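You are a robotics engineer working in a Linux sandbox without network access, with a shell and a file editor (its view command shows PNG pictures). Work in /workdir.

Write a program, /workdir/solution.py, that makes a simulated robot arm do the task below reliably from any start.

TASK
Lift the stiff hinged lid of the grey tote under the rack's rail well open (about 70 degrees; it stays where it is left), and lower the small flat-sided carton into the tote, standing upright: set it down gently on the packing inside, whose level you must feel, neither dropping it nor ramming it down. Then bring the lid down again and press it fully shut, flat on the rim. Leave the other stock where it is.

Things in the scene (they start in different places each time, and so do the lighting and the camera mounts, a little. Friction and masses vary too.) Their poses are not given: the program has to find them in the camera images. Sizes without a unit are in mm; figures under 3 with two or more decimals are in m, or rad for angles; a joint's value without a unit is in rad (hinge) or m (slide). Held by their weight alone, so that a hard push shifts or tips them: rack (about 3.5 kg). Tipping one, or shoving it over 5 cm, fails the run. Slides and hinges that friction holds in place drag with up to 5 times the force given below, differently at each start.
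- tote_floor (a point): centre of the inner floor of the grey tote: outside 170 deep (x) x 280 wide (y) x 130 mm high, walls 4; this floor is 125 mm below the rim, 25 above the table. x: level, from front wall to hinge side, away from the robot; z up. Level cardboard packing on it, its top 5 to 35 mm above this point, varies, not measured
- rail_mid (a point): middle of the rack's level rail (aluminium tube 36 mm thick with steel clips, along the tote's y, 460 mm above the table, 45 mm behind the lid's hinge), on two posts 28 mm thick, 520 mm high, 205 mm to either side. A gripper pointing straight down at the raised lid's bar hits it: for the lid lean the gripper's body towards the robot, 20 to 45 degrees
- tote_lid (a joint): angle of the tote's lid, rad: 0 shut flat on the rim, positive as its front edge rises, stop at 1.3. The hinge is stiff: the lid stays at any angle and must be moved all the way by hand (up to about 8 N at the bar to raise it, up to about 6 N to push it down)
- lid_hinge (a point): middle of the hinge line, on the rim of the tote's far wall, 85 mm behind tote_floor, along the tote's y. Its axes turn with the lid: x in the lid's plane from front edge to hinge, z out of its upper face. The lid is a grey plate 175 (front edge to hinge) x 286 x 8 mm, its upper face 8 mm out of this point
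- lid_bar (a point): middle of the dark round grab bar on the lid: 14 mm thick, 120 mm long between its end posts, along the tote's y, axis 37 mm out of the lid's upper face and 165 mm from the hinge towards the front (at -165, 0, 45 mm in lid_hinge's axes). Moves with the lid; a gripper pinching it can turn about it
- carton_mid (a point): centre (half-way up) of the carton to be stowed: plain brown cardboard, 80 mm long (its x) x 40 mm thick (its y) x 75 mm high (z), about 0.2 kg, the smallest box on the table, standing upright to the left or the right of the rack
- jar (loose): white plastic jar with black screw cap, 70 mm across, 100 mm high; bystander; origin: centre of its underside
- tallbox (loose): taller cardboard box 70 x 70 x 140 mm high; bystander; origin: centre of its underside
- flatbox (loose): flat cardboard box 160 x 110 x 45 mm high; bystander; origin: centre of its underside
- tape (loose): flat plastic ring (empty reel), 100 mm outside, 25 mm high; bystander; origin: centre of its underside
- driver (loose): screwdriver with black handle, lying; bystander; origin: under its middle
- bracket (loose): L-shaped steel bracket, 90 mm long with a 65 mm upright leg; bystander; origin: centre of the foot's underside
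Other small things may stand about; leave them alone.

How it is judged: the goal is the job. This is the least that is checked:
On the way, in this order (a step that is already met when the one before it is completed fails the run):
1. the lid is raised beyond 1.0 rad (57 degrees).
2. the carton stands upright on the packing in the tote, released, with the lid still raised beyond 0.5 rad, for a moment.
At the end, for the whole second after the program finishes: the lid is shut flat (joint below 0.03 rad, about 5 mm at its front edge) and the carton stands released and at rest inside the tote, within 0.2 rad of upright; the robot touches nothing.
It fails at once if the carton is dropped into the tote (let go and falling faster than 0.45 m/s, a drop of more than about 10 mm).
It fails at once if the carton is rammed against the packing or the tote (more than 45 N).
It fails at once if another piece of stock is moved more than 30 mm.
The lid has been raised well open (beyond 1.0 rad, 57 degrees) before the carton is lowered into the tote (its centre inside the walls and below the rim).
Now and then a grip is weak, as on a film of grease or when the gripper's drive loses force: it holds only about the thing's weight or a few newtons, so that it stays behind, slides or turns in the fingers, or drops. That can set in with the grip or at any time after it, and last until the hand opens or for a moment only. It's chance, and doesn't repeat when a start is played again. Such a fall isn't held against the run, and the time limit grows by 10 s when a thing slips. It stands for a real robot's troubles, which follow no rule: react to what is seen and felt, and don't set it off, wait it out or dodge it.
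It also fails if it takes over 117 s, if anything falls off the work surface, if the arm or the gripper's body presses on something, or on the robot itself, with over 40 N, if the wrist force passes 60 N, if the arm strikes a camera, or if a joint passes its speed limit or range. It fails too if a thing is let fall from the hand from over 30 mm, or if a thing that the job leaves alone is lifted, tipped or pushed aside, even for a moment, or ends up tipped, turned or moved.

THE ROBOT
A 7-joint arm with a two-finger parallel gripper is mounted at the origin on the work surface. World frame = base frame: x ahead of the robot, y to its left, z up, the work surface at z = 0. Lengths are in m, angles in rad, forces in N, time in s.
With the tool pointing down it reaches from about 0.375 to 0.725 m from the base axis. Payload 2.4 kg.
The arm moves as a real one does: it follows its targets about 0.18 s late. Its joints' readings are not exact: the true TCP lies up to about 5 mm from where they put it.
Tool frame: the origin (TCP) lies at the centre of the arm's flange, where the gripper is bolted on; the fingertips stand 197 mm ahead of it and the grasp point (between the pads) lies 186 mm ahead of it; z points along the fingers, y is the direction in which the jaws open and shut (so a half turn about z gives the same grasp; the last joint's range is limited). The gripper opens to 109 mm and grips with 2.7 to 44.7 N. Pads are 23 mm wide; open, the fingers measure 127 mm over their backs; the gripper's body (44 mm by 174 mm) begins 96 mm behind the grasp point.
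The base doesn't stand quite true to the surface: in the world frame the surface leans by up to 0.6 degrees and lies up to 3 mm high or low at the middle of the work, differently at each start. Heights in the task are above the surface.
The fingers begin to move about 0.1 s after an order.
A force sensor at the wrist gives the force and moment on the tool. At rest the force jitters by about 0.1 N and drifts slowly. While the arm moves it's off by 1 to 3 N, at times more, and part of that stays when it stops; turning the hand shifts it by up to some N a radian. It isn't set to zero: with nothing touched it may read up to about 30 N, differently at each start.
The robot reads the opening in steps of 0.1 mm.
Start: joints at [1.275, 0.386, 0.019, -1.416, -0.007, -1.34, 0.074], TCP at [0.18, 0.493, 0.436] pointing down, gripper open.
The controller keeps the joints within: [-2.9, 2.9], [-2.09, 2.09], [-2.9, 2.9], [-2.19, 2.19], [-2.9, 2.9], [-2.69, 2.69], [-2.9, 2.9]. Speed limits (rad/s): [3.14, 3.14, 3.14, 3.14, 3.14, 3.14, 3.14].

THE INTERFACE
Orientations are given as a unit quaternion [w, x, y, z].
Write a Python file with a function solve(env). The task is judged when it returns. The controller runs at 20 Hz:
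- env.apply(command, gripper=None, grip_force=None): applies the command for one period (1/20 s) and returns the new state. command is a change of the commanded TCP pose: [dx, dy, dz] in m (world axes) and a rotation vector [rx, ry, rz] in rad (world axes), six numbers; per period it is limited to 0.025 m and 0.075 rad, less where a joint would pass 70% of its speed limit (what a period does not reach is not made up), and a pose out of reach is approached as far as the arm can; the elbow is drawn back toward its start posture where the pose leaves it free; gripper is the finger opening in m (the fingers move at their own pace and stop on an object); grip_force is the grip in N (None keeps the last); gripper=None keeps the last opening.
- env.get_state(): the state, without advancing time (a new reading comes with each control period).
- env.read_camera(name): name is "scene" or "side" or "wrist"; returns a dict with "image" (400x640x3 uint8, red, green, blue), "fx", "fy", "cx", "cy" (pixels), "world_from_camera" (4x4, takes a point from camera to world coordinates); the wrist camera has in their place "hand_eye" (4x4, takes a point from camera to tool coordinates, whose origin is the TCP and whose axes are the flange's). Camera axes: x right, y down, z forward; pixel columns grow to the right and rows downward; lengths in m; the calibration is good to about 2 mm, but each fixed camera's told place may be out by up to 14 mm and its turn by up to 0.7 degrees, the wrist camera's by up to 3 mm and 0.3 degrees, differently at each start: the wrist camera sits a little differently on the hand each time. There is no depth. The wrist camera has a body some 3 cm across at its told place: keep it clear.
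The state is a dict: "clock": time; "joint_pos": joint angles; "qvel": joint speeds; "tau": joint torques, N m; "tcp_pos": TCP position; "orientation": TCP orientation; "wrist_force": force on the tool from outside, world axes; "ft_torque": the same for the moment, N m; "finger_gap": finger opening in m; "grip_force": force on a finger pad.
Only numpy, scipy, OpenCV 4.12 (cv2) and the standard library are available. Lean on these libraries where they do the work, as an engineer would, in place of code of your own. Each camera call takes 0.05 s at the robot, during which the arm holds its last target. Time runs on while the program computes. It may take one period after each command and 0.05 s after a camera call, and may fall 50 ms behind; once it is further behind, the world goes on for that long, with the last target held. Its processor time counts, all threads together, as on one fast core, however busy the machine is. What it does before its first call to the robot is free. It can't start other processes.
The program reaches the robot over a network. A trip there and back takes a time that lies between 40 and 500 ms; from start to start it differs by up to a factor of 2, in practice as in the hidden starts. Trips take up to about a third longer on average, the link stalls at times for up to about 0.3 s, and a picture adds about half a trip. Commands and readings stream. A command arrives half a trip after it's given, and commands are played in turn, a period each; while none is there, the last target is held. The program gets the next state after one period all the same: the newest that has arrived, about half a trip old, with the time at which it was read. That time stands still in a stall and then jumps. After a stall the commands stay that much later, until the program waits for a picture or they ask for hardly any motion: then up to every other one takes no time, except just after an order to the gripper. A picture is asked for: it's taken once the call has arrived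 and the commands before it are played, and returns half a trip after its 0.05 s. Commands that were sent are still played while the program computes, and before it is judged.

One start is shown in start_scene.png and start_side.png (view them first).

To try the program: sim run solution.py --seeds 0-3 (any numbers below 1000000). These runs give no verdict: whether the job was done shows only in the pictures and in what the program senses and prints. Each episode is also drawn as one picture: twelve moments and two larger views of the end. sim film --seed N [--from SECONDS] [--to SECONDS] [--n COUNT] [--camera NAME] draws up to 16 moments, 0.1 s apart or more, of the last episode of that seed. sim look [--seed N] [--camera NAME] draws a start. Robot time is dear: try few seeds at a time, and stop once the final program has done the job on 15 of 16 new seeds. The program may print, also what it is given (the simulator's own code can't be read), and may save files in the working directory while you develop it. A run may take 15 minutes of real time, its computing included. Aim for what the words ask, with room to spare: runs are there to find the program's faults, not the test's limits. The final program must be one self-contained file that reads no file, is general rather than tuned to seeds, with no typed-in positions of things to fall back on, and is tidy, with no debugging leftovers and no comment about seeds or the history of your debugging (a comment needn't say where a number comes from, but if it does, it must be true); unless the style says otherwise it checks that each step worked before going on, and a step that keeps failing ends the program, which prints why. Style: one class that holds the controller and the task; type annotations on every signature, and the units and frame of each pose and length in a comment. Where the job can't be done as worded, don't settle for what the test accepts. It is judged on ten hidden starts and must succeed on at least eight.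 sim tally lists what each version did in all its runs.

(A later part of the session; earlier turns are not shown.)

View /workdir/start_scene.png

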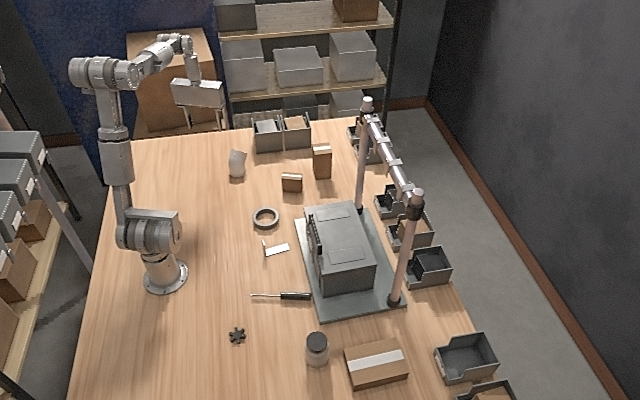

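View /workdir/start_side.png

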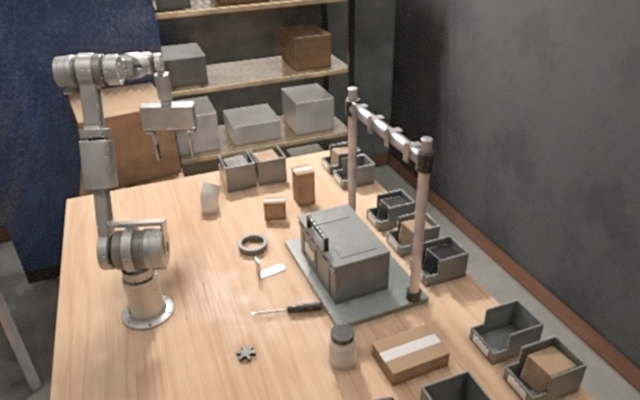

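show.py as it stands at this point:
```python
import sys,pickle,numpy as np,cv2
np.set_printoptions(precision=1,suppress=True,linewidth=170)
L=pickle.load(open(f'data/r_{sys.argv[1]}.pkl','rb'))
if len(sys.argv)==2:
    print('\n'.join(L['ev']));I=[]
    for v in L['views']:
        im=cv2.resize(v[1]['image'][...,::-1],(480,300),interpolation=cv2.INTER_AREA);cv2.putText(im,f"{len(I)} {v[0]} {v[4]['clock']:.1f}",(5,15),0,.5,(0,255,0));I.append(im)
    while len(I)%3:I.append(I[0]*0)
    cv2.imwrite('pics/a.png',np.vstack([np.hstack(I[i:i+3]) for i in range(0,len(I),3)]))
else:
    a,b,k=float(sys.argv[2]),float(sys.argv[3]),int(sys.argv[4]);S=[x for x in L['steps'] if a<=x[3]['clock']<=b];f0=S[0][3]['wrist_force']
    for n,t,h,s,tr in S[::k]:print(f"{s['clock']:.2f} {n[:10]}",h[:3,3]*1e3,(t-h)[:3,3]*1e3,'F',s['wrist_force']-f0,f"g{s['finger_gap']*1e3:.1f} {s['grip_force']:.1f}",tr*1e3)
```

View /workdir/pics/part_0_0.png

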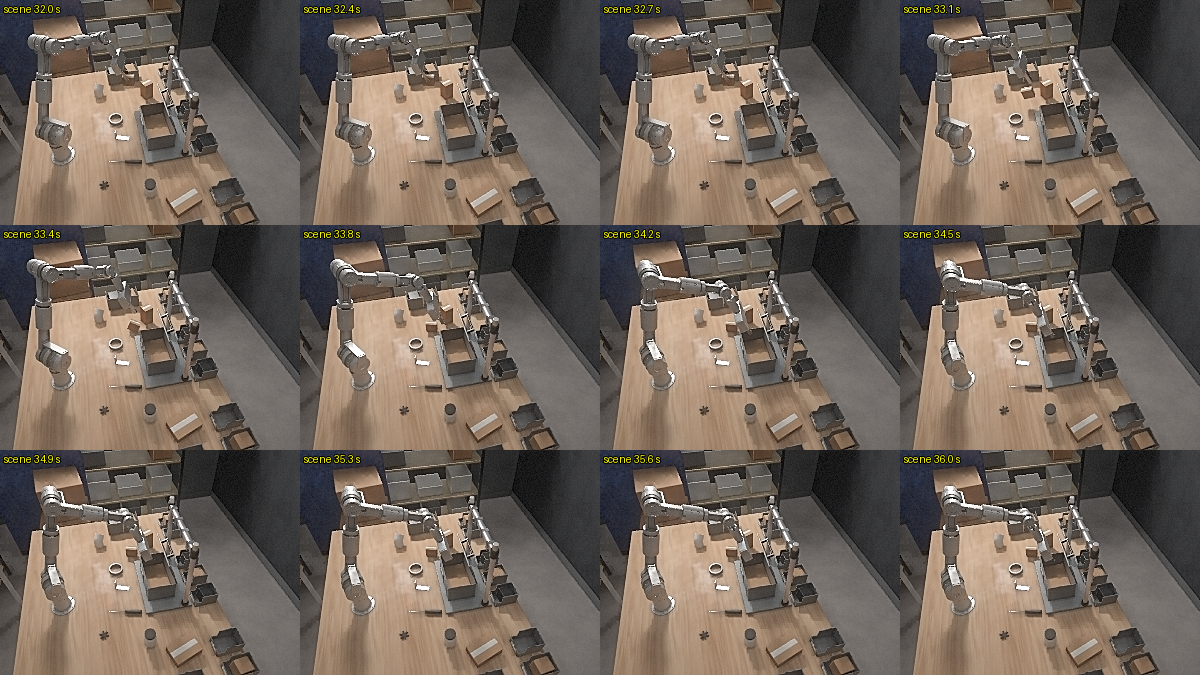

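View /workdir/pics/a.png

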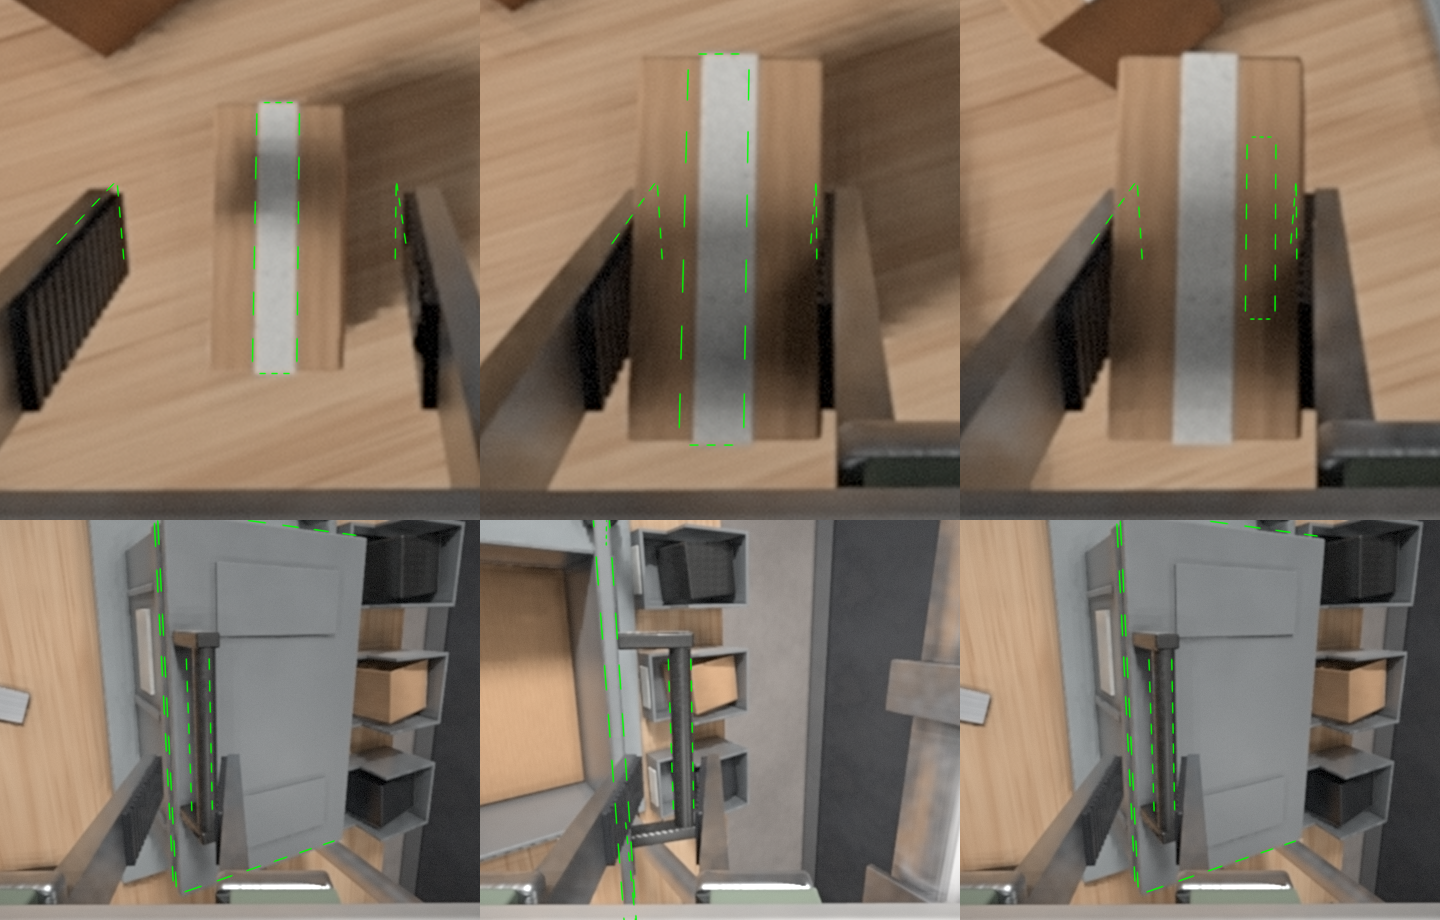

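```bash
cd /workdir; python3 show.py 0 32.6 33.2 1; sim film --seed 0 --from 32.8 --to 34.3 --n 6 --camera wrist; cp pics/part_0_0.png pics/b.png; ls pics
```

View /workdir/pics/film_4_0.png

```text
32.63 stow_carto [489.7 363.2 231.1] [  3.4 -15.   -0.6] F [0. 0. 0.] g39.9 18.0 [ 0.8 -0.   2.1]
32.68 stow_carto [489.7 363.2 231.2] [  5.  -21.5  -0.7] F [-0.2  0.2  0.2] g39.9 18.0 [ 0.8 -0.   2.1]
32.73 stow_carto [489.9 363.  231.4] [  6.8 -28.8  -0.9] F [-0.4  0.2 -0. ] g39.9 18.0 [ 0.8 -0.   2.1]
32.78 stow_carto [490.6 362.6 232. ] [  8.3 -36.9  -1.5] F [-0.1  0.6  1. ] g39.9 18.0 [ 0.8 -0.   2.1]
32.83 stow_carto [491.  360.8 232.1] [ 10.3 -44.6  -1.5] F [-0.4  0.5  0.3] g39.9 18.0 [ 0.8 -0.   2.1]
32.88 stow_carto [491.7 357.9 232. ] [ 12.3 -52.   -1.4] F [ 0.4 -0.   0.4] g39.9 18.0 [ 0.8 -0.   2.1]
32.93 stow_carto [492.6 354.1 231.8] [ 14.3 -59.3  -1.2] F [-0.2  0.1  0.3] g39.9 18.0 [ 0.8 -0.   2.1]
32.98 stow_carto [493.9 348.9 231.7] [ 16.1 -66.   -1.1] F [-0.2  1.   0.6] g39.9 18.0 [ 0.8 -0.   2.1]
33.02 stow_carto [495.2 343.6 231.7] [ 18.  -73.2  -1. ] F [-0.5  1.   0.3] g39.2 17.8 [ 0.8 -0.   2.1]
33.08 stow_carto [497.9 334.9 232.2] [ 18.7 -77.6  -1.4] F [-0.1  1.5  3. ] g23.2 0.0 [ 0.8 -0.   2.1]
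33.13 stow_carto [500.3 326.5 232.5] [ 19.8 -82.7  -1.7] F [0.8 1.1 1.5] g9.5 0.0 [ 0.8 -0.   2.1]
33.18 stow_carto [502.7 317.4 232.6] [ 20.9 -87.4  -1.8] F [1.3 1.4 3.5] g3.3 0.0 [ 0.8 -0.   2.1]
picture: /workdir/pics/part_1_0.png
a.png
a0.png
a1.png
b.png
film_2_0.png
film_3_1.png
film_4_0.png
look_1.png
look_2.png
look_3.png
look_4.png
look_5.png
part_0_0.png
part_1_0.png
```

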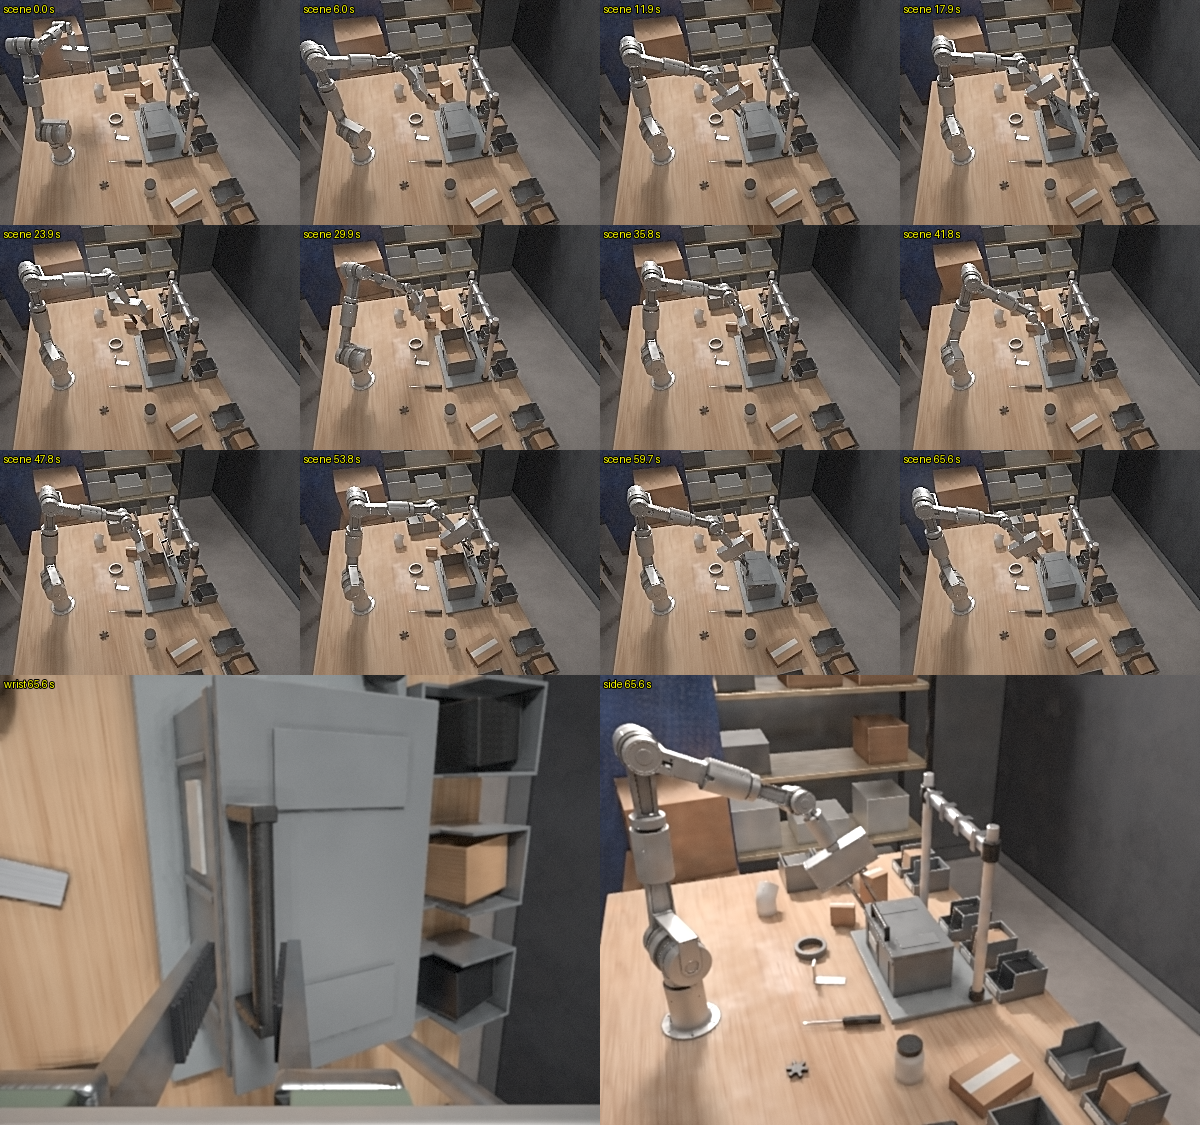

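View /workdir/pics/part_1_0.png

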